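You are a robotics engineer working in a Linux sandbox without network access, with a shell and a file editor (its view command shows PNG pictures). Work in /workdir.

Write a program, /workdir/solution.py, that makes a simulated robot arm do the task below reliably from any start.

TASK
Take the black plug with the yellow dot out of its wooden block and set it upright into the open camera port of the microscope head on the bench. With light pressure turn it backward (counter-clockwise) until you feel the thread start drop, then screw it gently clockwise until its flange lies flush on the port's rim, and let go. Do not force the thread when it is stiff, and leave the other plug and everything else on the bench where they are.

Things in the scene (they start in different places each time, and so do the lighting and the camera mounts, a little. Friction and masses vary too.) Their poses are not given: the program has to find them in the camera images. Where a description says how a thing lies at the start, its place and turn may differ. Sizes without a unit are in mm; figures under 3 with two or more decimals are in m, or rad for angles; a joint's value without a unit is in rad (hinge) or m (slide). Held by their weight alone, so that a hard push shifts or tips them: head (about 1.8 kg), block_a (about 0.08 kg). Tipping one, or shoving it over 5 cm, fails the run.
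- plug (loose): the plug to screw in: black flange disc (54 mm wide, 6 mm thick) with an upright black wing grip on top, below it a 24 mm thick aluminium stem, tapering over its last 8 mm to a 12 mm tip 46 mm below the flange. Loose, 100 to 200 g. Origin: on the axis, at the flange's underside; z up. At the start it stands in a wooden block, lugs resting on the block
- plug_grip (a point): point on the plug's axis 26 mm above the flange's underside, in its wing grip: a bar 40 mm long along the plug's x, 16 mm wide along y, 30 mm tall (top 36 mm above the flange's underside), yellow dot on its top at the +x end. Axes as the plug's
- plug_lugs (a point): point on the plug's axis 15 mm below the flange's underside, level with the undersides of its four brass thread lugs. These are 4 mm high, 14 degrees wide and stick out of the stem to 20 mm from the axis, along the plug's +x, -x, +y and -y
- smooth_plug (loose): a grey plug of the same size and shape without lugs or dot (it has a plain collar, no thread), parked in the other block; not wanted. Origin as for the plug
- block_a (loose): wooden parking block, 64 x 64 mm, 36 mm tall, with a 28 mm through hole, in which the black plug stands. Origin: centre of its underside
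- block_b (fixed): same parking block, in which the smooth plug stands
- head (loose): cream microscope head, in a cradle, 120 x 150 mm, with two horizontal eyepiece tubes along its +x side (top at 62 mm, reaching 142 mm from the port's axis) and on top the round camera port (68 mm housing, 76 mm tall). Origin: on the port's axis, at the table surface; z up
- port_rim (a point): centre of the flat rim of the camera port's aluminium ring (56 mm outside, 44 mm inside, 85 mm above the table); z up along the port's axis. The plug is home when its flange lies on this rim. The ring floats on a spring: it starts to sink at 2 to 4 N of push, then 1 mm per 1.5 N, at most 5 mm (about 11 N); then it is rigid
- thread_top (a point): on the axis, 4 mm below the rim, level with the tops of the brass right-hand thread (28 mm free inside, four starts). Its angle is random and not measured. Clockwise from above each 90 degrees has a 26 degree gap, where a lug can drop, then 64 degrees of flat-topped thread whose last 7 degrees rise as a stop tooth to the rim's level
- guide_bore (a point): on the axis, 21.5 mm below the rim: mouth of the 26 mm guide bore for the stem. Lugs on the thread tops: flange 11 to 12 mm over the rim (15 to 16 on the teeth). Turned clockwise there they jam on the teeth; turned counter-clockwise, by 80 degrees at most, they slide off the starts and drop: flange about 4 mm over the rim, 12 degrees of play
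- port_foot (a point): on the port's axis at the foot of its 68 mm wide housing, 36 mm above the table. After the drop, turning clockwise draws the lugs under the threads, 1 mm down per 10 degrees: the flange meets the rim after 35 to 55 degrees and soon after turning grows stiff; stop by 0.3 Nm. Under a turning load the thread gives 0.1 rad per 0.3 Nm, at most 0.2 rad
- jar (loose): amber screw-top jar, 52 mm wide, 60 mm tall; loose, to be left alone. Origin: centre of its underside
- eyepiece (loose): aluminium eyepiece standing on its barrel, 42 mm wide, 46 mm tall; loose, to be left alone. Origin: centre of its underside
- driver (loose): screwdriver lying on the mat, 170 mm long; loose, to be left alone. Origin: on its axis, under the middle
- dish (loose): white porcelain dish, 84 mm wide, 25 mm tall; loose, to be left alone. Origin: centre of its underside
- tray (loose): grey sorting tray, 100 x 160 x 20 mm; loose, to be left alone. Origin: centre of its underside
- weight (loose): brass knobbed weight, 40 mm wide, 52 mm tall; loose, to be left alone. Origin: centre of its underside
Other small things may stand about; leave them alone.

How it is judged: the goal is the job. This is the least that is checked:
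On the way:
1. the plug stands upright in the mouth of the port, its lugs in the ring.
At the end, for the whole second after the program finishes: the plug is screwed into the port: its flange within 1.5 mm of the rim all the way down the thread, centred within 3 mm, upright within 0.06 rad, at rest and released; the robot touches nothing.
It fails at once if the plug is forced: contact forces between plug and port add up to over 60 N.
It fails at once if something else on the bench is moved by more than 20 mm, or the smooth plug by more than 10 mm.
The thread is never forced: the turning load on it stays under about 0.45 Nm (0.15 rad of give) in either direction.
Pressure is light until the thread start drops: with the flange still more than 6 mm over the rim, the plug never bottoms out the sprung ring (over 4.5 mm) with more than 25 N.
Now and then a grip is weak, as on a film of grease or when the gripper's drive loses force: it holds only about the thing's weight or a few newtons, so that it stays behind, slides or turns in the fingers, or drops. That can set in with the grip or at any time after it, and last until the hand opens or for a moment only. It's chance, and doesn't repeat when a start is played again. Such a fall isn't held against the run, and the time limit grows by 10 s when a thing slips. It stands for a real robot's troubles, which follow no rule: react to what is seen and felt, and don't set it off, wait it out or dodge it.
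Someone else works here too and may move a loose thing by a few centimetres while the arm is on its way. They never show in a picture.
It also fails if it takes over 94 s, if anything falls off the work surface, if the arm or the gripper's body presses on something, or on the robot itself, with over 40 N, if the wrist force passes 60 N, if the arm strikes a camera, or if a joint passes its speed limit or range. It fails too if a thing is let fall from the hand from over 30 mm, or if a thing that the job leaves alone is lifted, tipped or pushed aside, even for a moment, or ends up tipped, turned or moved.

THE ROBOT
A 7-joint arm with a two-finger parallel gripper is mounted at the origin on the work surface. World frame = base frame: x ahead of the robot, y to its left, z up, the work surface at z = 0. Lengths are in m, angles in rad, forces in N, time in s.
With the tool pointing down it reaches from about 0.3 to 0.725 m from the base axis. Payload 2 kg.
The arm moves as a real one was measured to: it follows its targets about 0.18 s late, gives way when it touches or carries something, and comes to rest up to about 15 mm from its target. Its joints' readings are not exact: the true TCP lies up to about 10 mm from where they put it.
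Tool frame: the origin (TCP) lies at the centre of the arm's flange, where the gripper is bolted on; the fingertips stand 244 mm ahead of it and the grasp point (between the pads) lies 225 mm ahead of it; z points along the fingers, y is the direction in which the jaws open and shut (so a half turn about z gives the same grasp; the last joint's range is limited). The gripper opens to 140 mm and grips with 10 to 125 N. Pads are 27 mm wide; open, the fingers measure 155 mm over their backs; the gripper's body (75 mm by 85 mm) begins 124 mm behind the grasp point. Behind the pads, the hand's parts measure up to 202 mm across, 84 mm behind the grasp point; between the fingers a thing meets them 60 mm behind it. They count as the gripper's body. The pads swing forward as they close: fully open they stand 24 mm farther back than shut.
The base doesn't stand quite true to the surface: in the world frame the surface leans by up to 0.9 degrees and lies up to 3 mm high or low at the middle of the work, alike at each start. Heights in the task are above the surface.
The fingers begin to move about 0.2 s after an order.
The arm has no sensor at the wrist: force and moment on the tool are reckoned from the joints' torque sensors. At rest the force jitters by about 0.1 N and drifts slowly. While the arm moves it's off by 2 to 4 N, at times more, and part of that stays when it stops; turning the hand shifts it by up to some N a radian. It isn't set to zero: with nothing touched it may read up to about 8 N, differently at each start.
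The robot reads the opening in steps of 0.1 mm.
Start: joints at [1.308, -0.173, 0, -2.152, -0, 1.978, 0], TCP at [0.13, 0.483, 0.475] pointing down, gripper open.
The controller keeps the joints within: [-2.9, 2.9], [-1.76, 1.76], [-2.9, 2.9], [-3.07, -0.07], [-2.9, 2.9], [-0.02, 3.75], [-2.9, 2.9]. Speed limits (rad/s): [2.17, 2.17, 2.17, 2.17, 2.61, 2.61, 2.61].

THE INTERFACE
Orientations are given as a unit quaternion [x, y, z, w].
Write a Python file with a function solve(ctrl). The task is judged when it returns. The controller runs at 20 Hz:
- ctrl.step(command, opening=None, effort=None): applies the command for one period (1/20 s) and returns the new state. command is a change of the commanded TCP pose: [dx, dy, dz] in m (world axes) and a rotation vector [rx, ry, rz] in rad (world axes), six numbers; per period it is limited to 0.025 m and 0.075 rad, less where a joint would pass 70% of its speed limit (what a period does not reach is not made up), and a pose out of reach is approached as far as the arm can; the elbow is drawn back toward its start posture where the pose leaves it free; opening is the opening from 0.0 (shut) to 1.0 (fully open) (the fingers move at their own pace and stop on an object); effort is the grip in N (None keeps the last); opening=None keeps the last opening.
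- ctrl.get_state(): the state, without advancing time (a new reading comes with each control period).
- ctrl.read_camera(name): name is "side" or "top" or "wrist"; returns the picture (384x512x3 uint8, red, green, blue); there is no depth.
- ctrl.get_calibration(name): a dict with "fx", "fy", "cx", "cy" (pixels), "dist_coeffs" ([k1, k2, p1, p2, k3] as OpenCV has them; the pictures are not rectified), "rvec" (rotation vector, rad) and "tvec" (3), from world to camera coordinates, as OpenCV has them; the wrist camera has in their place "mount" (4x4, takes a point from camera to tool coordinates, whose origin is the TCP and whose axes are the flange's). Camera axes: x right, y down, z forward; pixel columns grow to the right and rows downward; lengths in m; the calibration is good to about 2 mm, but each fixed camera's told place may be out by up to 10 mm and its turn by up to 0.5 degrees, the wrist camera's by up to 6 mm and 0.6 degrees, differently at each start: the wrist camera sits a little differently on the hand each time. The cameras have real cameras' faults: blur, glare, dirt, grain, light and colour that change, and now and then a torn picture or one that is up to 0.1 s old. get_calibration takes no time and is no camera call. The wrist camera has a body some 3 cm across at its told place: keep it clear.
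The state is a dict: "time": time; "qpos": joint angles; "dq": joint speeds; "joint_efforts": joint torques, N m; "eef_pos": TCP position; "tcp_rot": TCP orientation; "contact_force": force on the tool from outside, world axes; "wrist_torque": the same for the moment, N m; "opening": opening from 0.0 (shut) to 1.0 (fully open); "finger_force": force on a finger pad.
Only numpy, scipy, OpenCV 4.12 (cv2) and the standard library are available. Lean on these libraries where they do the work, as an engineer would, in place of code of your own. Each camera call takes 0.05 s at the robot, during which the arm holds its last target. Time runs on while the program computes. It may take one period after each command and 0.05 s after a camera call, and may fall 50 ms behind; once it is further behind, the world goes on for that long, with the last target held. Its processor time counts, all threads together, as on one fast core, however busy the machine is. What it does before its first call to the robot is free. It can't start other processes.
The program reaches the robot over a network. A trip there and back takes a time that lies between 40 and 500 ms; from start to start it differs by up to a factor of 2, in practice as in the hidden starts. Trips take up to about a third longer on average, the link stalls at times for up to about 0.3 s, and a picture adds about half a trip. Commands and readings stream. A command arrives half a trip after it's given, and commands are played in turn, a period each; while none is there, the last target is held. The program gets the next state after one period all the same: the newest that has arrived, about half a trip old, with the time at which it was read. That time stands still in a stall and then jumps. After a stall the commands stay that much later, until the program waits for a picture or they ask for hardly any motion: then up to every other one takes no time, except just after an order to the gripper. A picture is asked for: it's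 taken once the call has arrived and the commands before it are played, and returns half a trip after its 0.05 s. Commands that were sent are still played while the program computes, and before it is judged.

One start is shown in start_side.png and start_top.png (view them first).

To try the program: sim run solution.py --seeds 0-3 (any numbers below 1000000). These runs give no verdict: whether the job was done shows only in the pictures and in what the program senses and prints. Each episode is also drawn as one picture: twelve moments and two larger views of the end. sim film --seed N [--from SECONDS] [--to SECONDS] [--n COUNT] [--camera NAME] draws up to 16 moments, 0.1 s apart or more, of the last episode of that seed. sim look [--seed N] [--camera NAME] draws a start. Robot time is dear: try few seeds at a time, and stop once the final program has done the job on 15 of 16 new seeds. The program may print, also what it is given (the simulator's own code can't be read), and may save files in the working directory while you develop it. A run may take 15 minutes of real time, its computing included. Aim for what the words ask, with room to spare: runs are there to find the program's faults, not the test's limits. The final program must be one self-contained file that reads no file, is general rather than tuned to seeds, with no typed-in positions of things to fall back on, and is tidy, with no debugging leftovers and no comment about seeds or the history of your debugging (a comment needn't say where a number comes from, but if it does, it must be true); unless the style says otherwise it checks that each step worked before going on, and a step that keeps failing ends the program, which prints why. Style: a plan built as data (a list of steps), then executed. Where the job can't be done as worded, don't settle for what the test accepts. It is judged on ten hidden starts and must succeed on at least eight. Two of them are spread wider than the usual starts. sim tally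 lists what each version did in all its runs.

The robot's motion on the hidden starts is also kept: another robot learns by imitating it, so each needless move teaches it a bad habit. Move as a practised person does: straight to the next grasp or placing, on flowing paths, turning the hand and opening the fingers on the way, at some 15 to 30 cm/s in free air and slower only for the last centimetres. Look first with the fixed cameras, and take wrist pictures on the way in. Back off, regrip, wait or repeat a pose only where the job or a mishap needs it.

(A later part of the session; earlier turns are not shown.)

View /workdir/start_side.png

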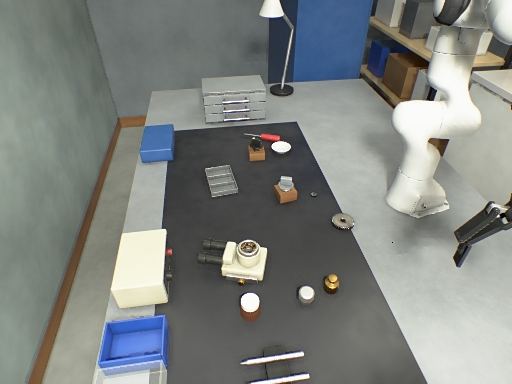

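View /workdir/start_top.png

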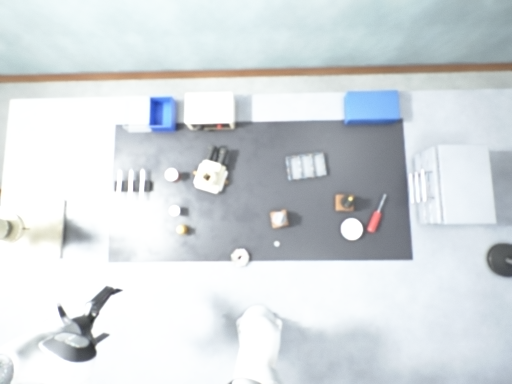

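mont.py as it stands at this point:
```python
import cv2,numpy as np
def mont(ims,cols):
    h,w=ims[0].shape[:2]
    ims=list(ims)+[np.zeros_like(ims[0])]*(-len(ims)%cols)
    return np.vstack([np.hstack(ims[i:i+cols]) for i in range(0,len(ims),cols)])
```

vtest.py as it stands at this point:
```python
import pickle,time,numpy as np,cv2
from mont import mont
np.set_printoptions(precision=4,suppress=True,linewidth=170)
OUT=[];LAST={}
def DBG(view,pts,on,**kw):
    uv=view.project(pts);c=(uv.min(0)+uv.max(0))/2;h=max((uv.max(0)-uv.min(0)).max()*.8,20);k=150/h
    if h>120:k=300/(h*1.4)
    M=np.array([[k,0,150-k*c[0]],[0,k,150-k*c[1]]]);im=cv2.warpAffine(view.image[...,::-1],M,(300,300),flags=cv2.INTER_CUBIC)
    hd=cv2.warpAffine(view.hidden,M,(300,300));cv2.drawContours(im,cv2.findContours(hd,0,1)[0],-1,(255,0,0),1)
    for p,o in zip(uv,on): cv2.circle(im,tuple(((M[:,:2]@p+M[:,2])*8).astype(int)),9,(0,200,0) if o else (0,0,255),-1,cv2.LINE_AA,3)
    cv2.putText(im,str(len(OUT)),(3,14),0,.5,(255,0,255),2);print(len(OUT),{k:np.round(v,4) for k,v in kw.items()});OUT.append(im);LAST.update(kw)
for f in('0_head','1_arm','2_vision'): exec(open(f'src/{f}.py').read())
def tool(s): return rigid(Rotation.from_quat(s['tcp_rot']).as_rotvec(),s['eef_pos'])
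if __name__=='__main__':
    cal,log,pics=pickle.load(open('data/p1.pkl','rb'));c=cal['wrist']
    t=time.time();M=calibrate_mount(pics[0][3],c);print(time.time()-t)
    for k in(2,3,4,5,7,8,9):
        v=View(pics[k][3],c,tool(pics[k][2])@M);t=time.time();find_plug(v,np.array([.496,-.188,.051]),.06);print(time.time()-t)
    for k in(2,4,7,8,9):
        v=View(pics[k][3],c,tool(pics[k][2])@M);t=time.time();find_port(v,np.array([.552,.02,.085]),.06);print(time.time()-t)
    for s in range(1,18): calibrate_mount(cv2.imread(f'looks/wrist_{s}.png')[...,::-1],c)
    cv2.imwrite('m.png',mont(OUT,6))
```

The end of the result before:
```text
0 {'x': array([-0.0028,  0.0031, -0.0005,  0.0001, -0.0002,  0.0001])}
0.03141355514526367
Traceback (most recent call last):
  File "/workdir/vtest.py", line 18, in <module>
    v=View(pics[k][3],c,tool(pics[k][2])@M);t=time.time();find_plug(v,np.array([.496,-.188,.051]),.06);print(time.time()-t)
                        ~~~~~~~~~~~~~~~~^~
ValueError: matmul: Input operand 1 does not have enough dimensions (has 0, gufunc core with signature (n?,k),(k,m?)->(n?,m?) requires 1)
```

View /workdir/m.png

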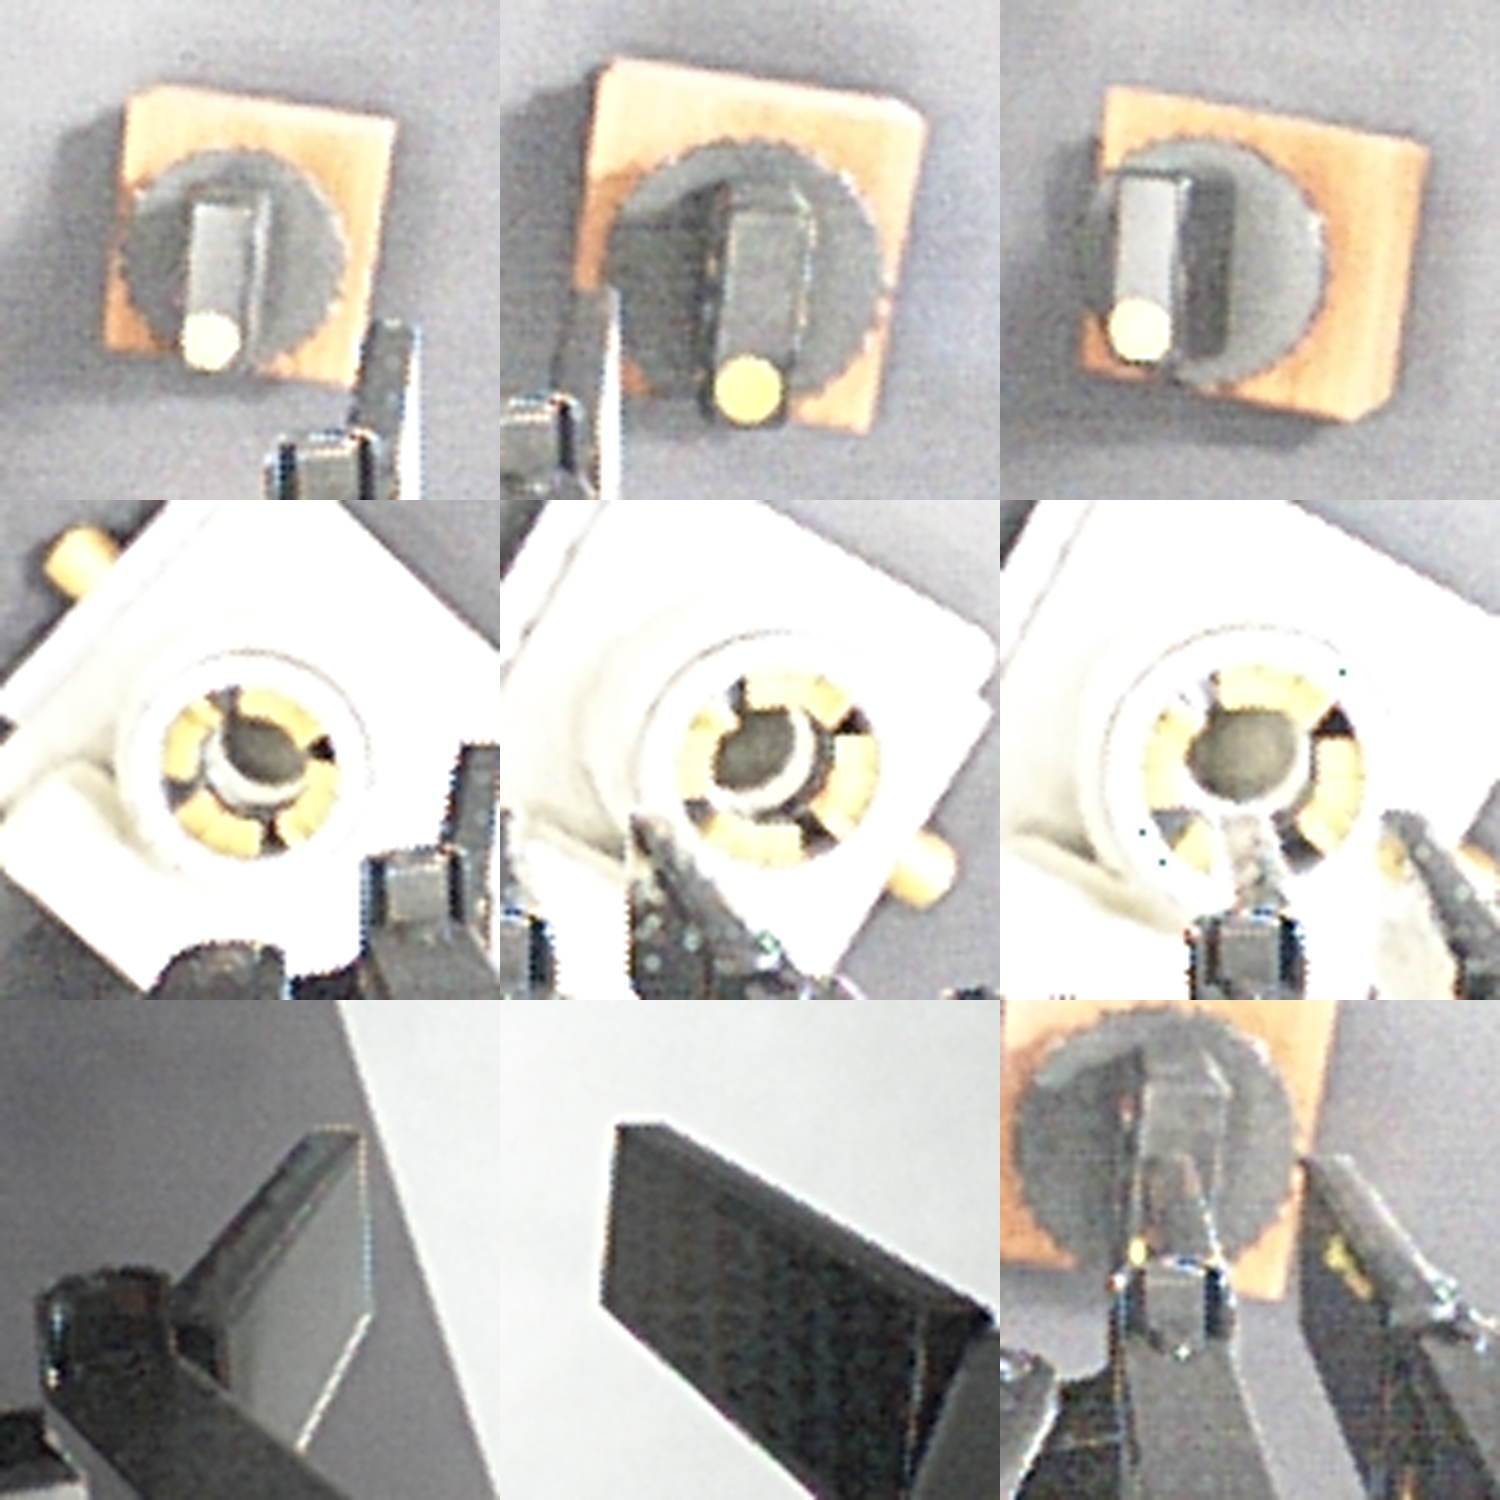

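```bash
cd /workdir; sed -i 's/M=calibrate_mount(pics\[0\]\[3\],c);/M=calibrate_mount(pics[0][3],c);M=c["mount"] if M is None else M;/' vtest.py; OMP_NUM_THREADS=1 python3 vtest.py
```

View /workdir/m.png

```text
0 {'x': array([-0.0028,  0.0031, -0.0005,  0.0001, -0.0002,  0.0001])}
0.03597235679626465
Traceback (most recent call last):
  File "/workdir/vtest.py", line 18, in <module>
    v=View(pics[k][3],c,tool(pics[k][2])@M);t=time.time();find_plug(v,np.array([.496,-.188,.051]),.06);print(time.time()-t)
                                                          ~~~~~~~~~^^^^^^^^^^^^^^^^^^^^^^^^^^^^^^^^^^^
  File "<string>", line 231, in find_plug
TypeError: DBG() got multiple values for argument 'on'
```

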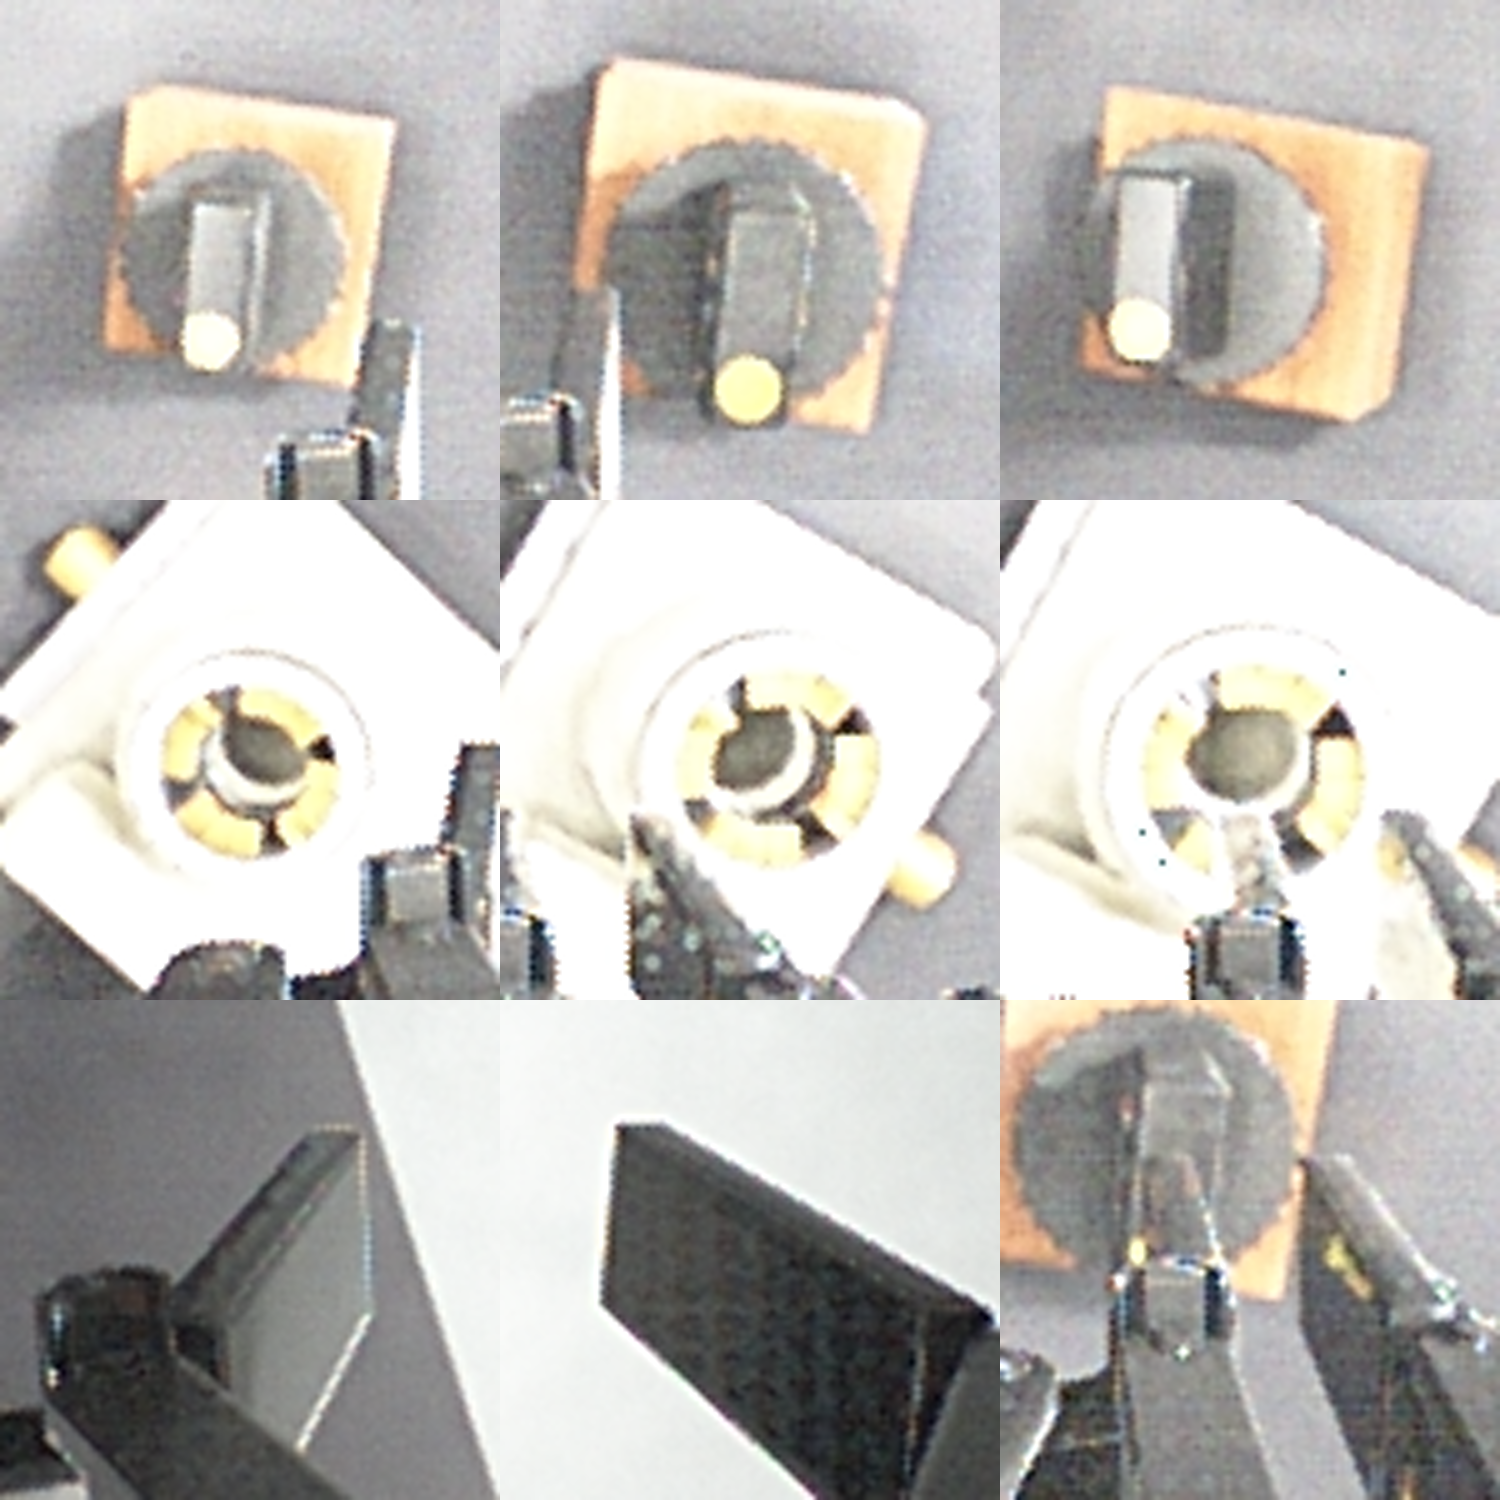

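```bash
cd /workdir; sed -i 's/def DBG(view,pts,on,\*\*kw)/def DBG(view,pts,on,\/,**kw)/' vtest.py; OMP_NUM_THREADS=1 python3 vtest.py
```

```text
0 {'x': array([-0.0028,  0.0031, -0.0005,  0.0001, -0.0002,  0.0001])}
0.04119610786437988
1 {'x': array([ 0.5066, -0.2086,  0.0512, -0.1618]), 'dot': np.float32(0.5856), 'dist': np.float64(0.0126), 'on': np.float64(0.5167)}
0.027198314666748047
2 {'x': array([ 0.5033, -0.2058,  0.0479, -0.0768]), 'dot': np.float32(0.3045), 'dist': np.float64(0.0132), 'on': np.float64(0.8167)}
0.02639913558959961
3 {'x': array([ 0.5017, -0.2029,  0.0466, -0.0392]), 'dot': np.float32(0.3346), 'dist': np.float64(0.0129), 'on': np.float64(0.6667)}
0.025302886962890625
4 {'x': array([ 0.5024, -0.2009,  0.0474, -0.0208]), 'dot': np.float32(0.598), 'dist': np.float64(0.0122), 'on': np.float64(0.5667)}
0.028053998947143555
5 {'x': array([ 0.5031, -0.2058,  0.0496, -0.0624]), 'dot': np.float32(0.3509), 'dist': np.float64(0.0122), 'on': np.float64(0.7)}
0.026433706283569336
6 {'x': array([ 0.5039, -0.2077,  0.0495, -0.1816]), 'dot': np.float32(0.4004), 'dist': np.float64(0.0126), 'on': np.float64(0.5667)}
0.02626943588256836
7 {'x': array([ 0.5038, -0.2063,  0.0509, -0.1651]), 'dot': np.float32(0.4827), 'dist': np.float64(0.0123), 'on': np.float64(0.6)}
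0.023404836654663086
8 {'x': array([0.5579, 0.01  ]), 'score': np.float32(6.1229), 'on': np.float64(0.9833)}
0.025649547576904297
9 {'x': array([0.5498, 0.0071]), 'score': np.float32(0.981), 'on': np.float64(0.7333)}
0.0276031494140625
10 {'x': array([0.5536, 0.01  ]), 'score': np.float32(1.7731), 'on': np.float64(0.75)}
0.02789783477783203
11 {'x': array([0.555 , 0.0104]), 'score': np.float32(1.1696), 'on': np.float64(0.6667)}
0.026678800582885742
12 {'x': array([0.5547, 0.0114]), 'score': np.float32(1.3115), 'on': np.float64(0.7667)}
0.02721428871154785
13 {'x': array([-0.0072,  0.0025, -0.0125, -0.0004,  0.0001,  0.0006])}
14 {'x': array([-0.0034,  0.0011,  0.0012, -0.0004, -0.    , -0.0012])}
15 {'x': array([-0.0011,  0.0006,  0.003 , -0.0003,  0.0005, -0.0014])}
16 {'x': array([ 0.0022,  0.0007, -0.0041,  0.0007, -0.0003,  0.0041])}
17 {'x': array([ 0.    ,  0.0075, -0.0133, -0.0004,  0.0004,  0.0004])}
18 {'x': array([-0.0022,  0.0053, -0.0013,  0.0001, -0.0001,  0.0002])}
19 {'x': array([-0.0018, -0.0003,  0.0012, -0.0004,  0.0002,  0.    ])}
20 {'x': array([-0.0032, -0.0023,  0.0042, -0.0006,  0.0007, -0.0012])}
21 {'x': array([-0.0032,  0.0076, -0.007 , -0.0001,  0.0002,  0.0006])}
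22 {'x': array([-0.0022, -0.0032, -0.0031,  0.0003, -0.0002,  0.0005])}
23 {'x': array([-0.004 ,  0.003 , -0.0013, -0.0007, -0.0001, -0.0008])}
24 {'x': array([-0.0023,  0.0043, -0.0049,  0.0002,  0.0001,  0.0003])}
25 {'x': array([-0.0001,  0.0046,  0.0028,  0.0006,  0.    ,  0.0009])}
26 {'x': array([-0.004 ,  0.0018,  0.0009, -0.0008,  0.0006, -0.0017])}
27 {'x': array([-0.0042,  0.0004, -0.0076,  0.0002, -0.0003,  0.0004])}
28 {'x': array([-0.0073,  0.0043, -0.0055, -0.    , -0.0002,  0.0004])}
29 {'x': array([-0.001 ,  0.005 , -0.0053,  0.0002, -0.0001,  0.0003])}
```

View /workdir/m.png

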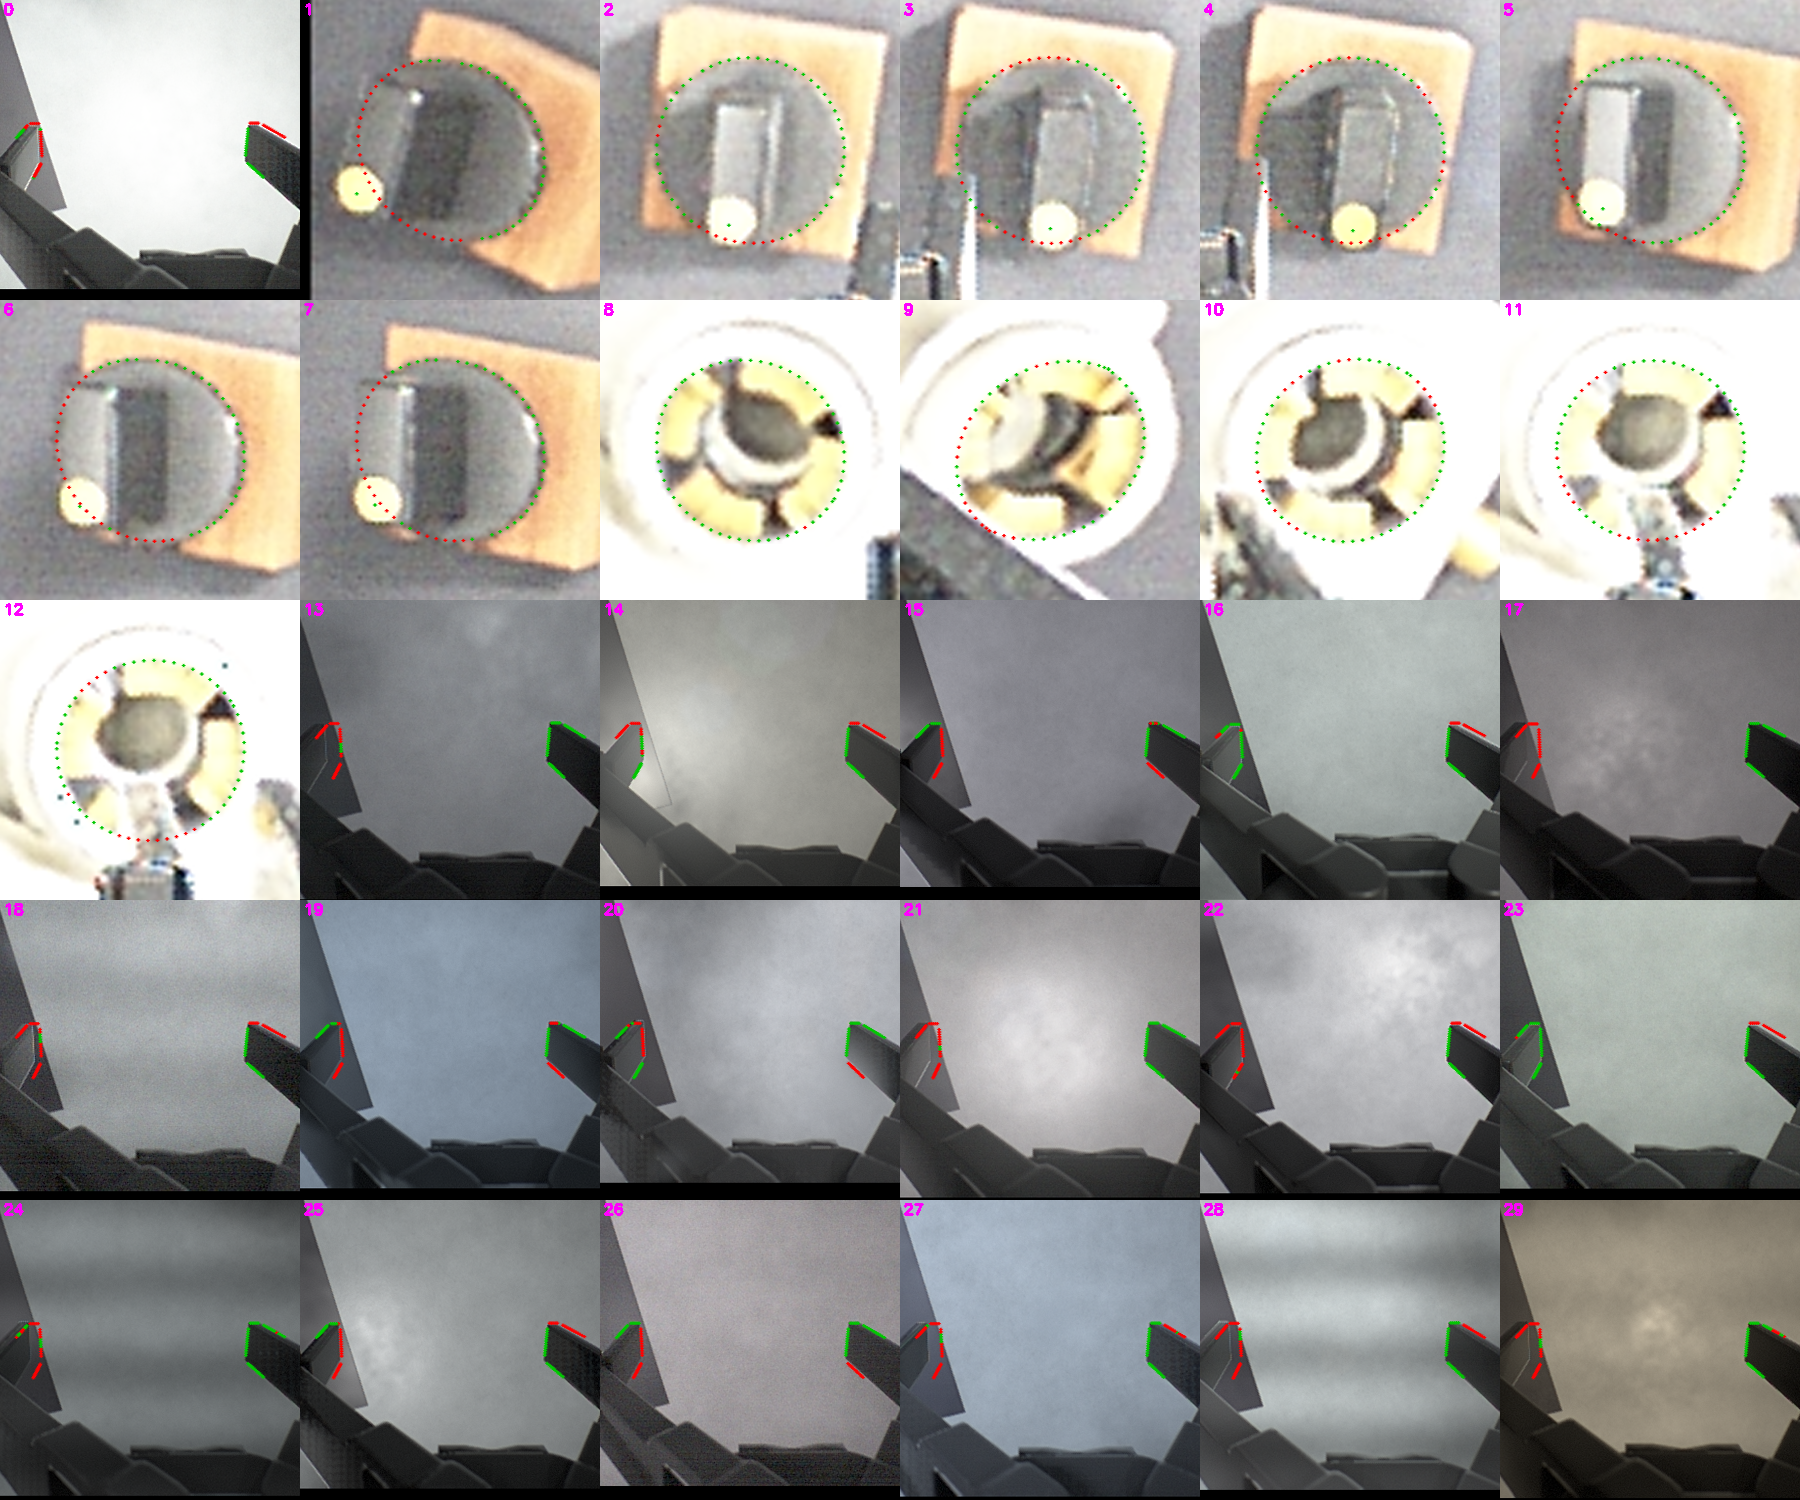

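```bash
cd /workdir; cat > fing.py <<'E'
from vtest import *
cal,log,pics=pickle.load(open('data/p1.pkl','rb'));c=cal['wrist']
G=[np.log(cv2.imread(f'looks/wrist_{s}.png').astype(np.float32).sum(2)+30) for s in range(30)]
def gm(g): g=cv2.GaussianBlur(g,(0,0),.8); return cv2.magnitude(cv2.Sobel(g,-1,1,0),cv2.Sobel(g,-1,0,1))
o=[];S=[]
for (u0,v0) in((150,205),(375,205)):
    T=gm(G[4])[v0:v0+75,u0:u0+45] if u0>300 else None
    for it in range(1):
        if T is None: T=gm(G[4])[212:280,140:186]; 
        sh=[]
        for g in G:
            a,b=(140,212) if u0<300 else (u0,v0)
            r=cv2.matchTemplate(gm(g)[b-20:b+20+T.shape[0],a-20:a+20+T.shape[1]],T,cv2.TM_CCOEFF_NORMED);r=cv2.resize(r,None,fx=8,fy=8,interpolation=cv2.INTER_CUBIC)
            sh.append((np.array(cv2.minMaxLoc(r)[3])+.5)/8-.5-20)
    sh=np.array(sh);S.append(sh)
d=S[0]-S[1];print(np.c_[S[1],d]);ok=np.abs(d).max(1)<5
for sh,(u0,v0) in zip(S,((120,205),(370,205))):
    sh=sh-sh[ok].mean(0);A=[];B=[]
    for g,s in zip(np.array(G)[ok],sh[ok]):
        M=np.array([[.1,0,u0+s[0]],[0,.1,v0+s[1]]]);w=lambda x:cv2.warpAffine(x,M,(800,800),flags=cv2.INTER_CUBIC|cv2.WARP_INVERSE_MAP);A.append(w(g));B.append(w(gm(g)))
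    for X in(A,B):
        X=cv2.cvtColor(cv2.normalize(np.mean(X,0),None,0,255,cv2.NORM_MINMAX).astype(np.uint8),cv2.COLOR_GRAY2BGR)
        v=View(pics[0][3],c,c['mount'])
        for p in v.project([[x,y,z] for x in(-.0135,.0135) for y in(-.07,.07) for z in(.22,.19)]): cv2.circle(X,tuple(((p-(u0,v0))*10).astype(int)),4,(0,0,255),-1)
        o.append(X)
cv2.imwrite('m.png',mont(o,2))
E
python3 fing.py
```

View /workdir/m.png

```text
[[  4.6875   9.4375  -6.125    4.75  ]
 [ -3.5625   9.3125  -9.75     3.125 ]
 [  2.6875  11.5625  -4.25     0.875 ]
 [  3.8125   5.4375  -9.375    2.25  ]
 [  0.1875   0.1875  -0.25    -0.25  ]
 [  3.8125  -2.4375  -3.375   -3.5   ]
 [  7.5625   7.5625 -10.125    4.75  ]
 [  1.4375   5.5625  -9.875    3.125 ]
 [  0.5625   8.4375  -7.875    2.625 ]
 [  7.1875   5.4375  -6.625    1.875 ]
 [ -6.1875   7.6875  -2.25     3.25  ]
 [  4.1875  11.6875  -3.125    0.875 ]
 [  3.6875   4.5625 -11.5      1.375 ]
 [  9.4375   6.5625  -9.25     1.25  ]
 [  4.1875   9.0625  -6.625    2.625 ]
 [ -3.5625   7.5625 -14.625    0.625 ]
 [  2.6875  12.6875  -9.25     3.125 ]
 [  4.5625   3.6875 -13.25    -1.    ]
 [  5.4375  13.6875  -9.5      3.5   ]
 [ -2.5625   8.4375  -7.375   -0.75  ]
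 [  3.9375   5.9375  -8.       3.5   ]
 [  5.0625   3.3125  -9.875    0.5   ]
 [  2.4375   5.6875  -3.75     2.125 ]
 [  6.6875  11.4375 -12.25     1.25  ]
 [ -4.9375  -3.6875  -5.375    1.125 ]
 [ -3.8125   8.6875  -7.875    3.375 ]
 [ -0.3125  14.0625  -5.625    0.625 ]
 [  7.4375   2.6875  -3.      -0.125 ]
 [ -1.6875   0.3125  -4.875   -2.875 ]
 [  4.4375   9.8125 -10.       5.75  ]]
```

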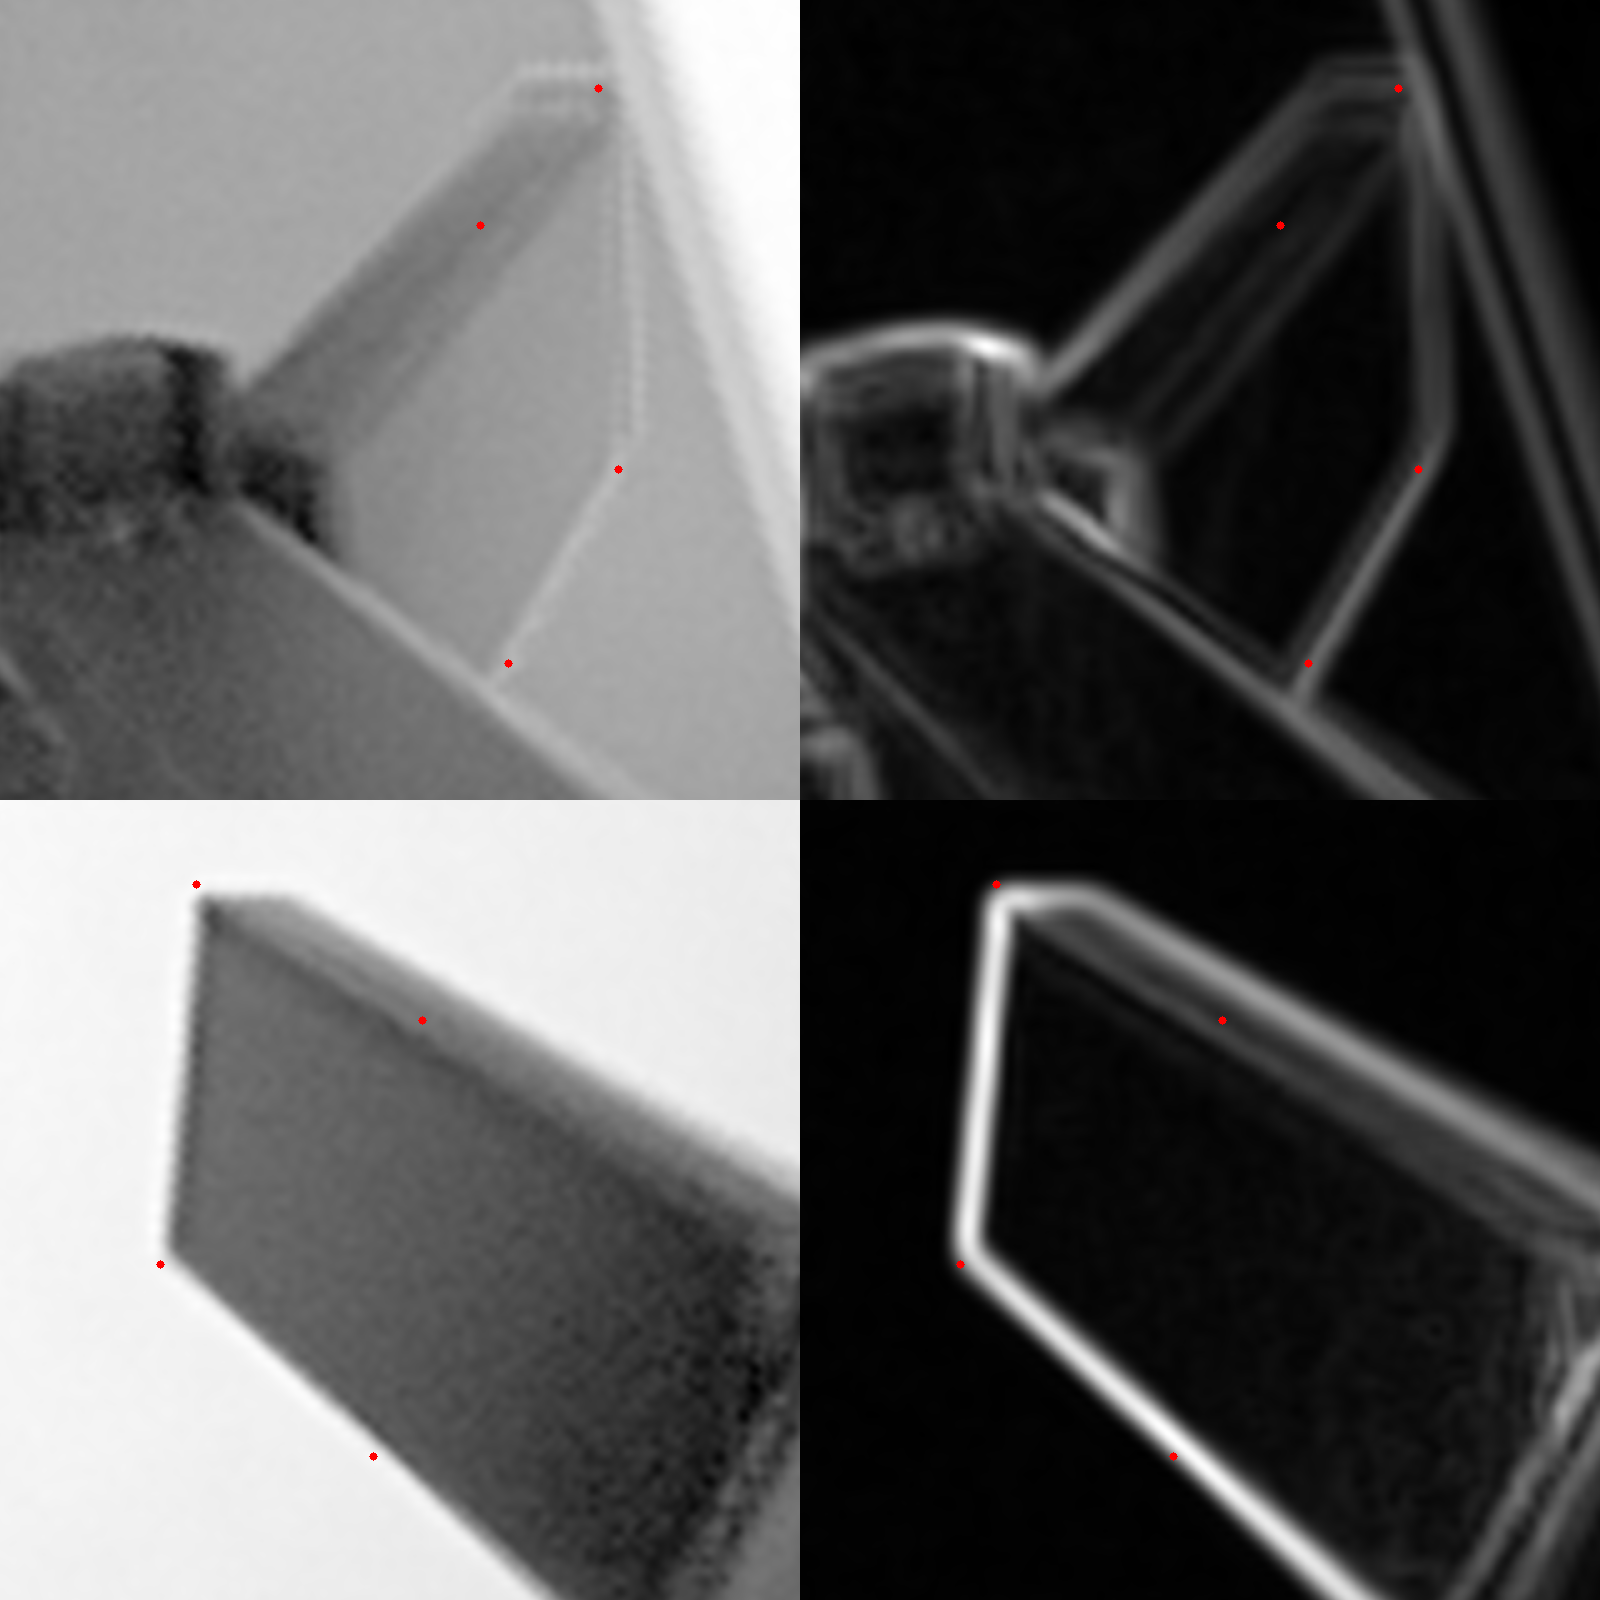

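```bash
cd /workdir; cat > probe2.py <<'E'
import numpy as np, pickle
def solve(ctrl):
    cal={n:ctrl.get_calibration(n) for n in ("side","top","wrist")}
    ctrl.step(np.zeros(6),opening=.6); ims={};T=[]
    for n in ("top","side"): ims[n]=ctrl.read_camera(n); T.append(ctrl.get_state()["time"])
    while ctrl.get_state()['opening']>.601: ctrl.step(np.zeros(6))
    ims['wrist']=ctrl.read_camera('wrist'); s=ctrl.get_state()
    k=int(abs(cal['top']['tvec'][0])*1e7)%100000
    pickle.dump((s,cal,ims),open(f"data/s2_{k}.pkl","wb")); print(k,T,s['time'],cal['wrist']['mount'][:3,3].round(4),cal['wrist']['fx'],s['contact_force'].round(1),s['wrist_torque'].round(2))
E
sim run probe2.py --seeds 1-8 | grep -v peaks
python3 -c "
import glob,pickle
from mont import *
cv2.imwrite('m.png',mont([cv2.resize(pickle.load(open(f,'rb'))[2]['wrist'][190:290,180:400,::-1],None,fx=4,fy=4,interpolation=cv2.INTER_CUBIC) for f in sorted(glob.glob('data/s2_*'))],2))"
```

View /workdir/m.png

```text
seed 1: ran (1.96 s)
  printed:
    8078 [0.15, 0.2667] 0.6417 [-0.0675  0.0222  0.0206] 310.856 [-0.1 -2.8 -1. ] [-0.15  0.05 -0.12]
seed 2: ran (1.97 s)
  printed:
    77522 [0.1583, 0.3] 0.6417 [-0.0675  0.0222  0.0206] 310.856 [ 0.6 -0.2 -3.8] [0.11 0.3  0.01]
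seed 3: ran (1.99 s)
  printed:
    95784 [0.1583, 0.2833] 0.6667 [-0.0675  0.0222  0.0206] 310.856 [1.7 0.7 2. ] [ 0.11 -0.14 -0.05]
seed 4: ran (2.03 s)
  printed:
    46610 [0.175, 0.3333] 0.7 [-0.0675  0.0222  0.0206] 310.856 [-4.3 -0.5 -1.3] [-0.01  0.67 -0.24]
seed 5: ran (2.04 s)
  printed:
    87179 [0.1833, 0.3417] 0.7083 [-0.0675  0.0222  0.0206] 310.856 [-0.  -2.4 -0.7] [-0.72 -0.17  0.51]
seed 6: ran (2.05 s)
  printed:
    20475 [0.175, 0.3417] 0.7167 [-0.0675  0.0222  0.0206] 310.856 [0.  4.1 0.4] [ 0.57 -0.04  0.42]
seed 7: ran (1.98 s)
  printed:
    32712 [0.1667, 0.3167] 0.65 [-0.0675  0.0222  0.0206] 310.856 [ 1.  -2.1  0.4] [-0.22 -0.11  0.  ]
seed 8: ran (1.95 s)
  printed:
    34850 [0.15, 0.2667] 0.6333 [-0.0675  0.0222  0.0206] 310.856 [ 0.9 -0.4  2.5] [-0.13  0.16  0.08]
seed 1 drawn, picture: /workdir/pics/film_10_1.png
seed 2 drawn, picture: /workdir/pics/film_10_2.png
seed 3 drawn, picture: /workdir/pics/film_10_3.png
seed 4 drawn, picture: /workdir/pics/film_10_4.png
seed 5 drawn, picture: /workdir/pics/film_10_5.png
seed 6 drawn, picture: /workdir/pics/film_10_6.png
seed 7 drawn, picture: /workdir/pics/film_10_7.png
seed 8 drawn, picture: /workdir/pics/film_10_8.png
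8 run
```

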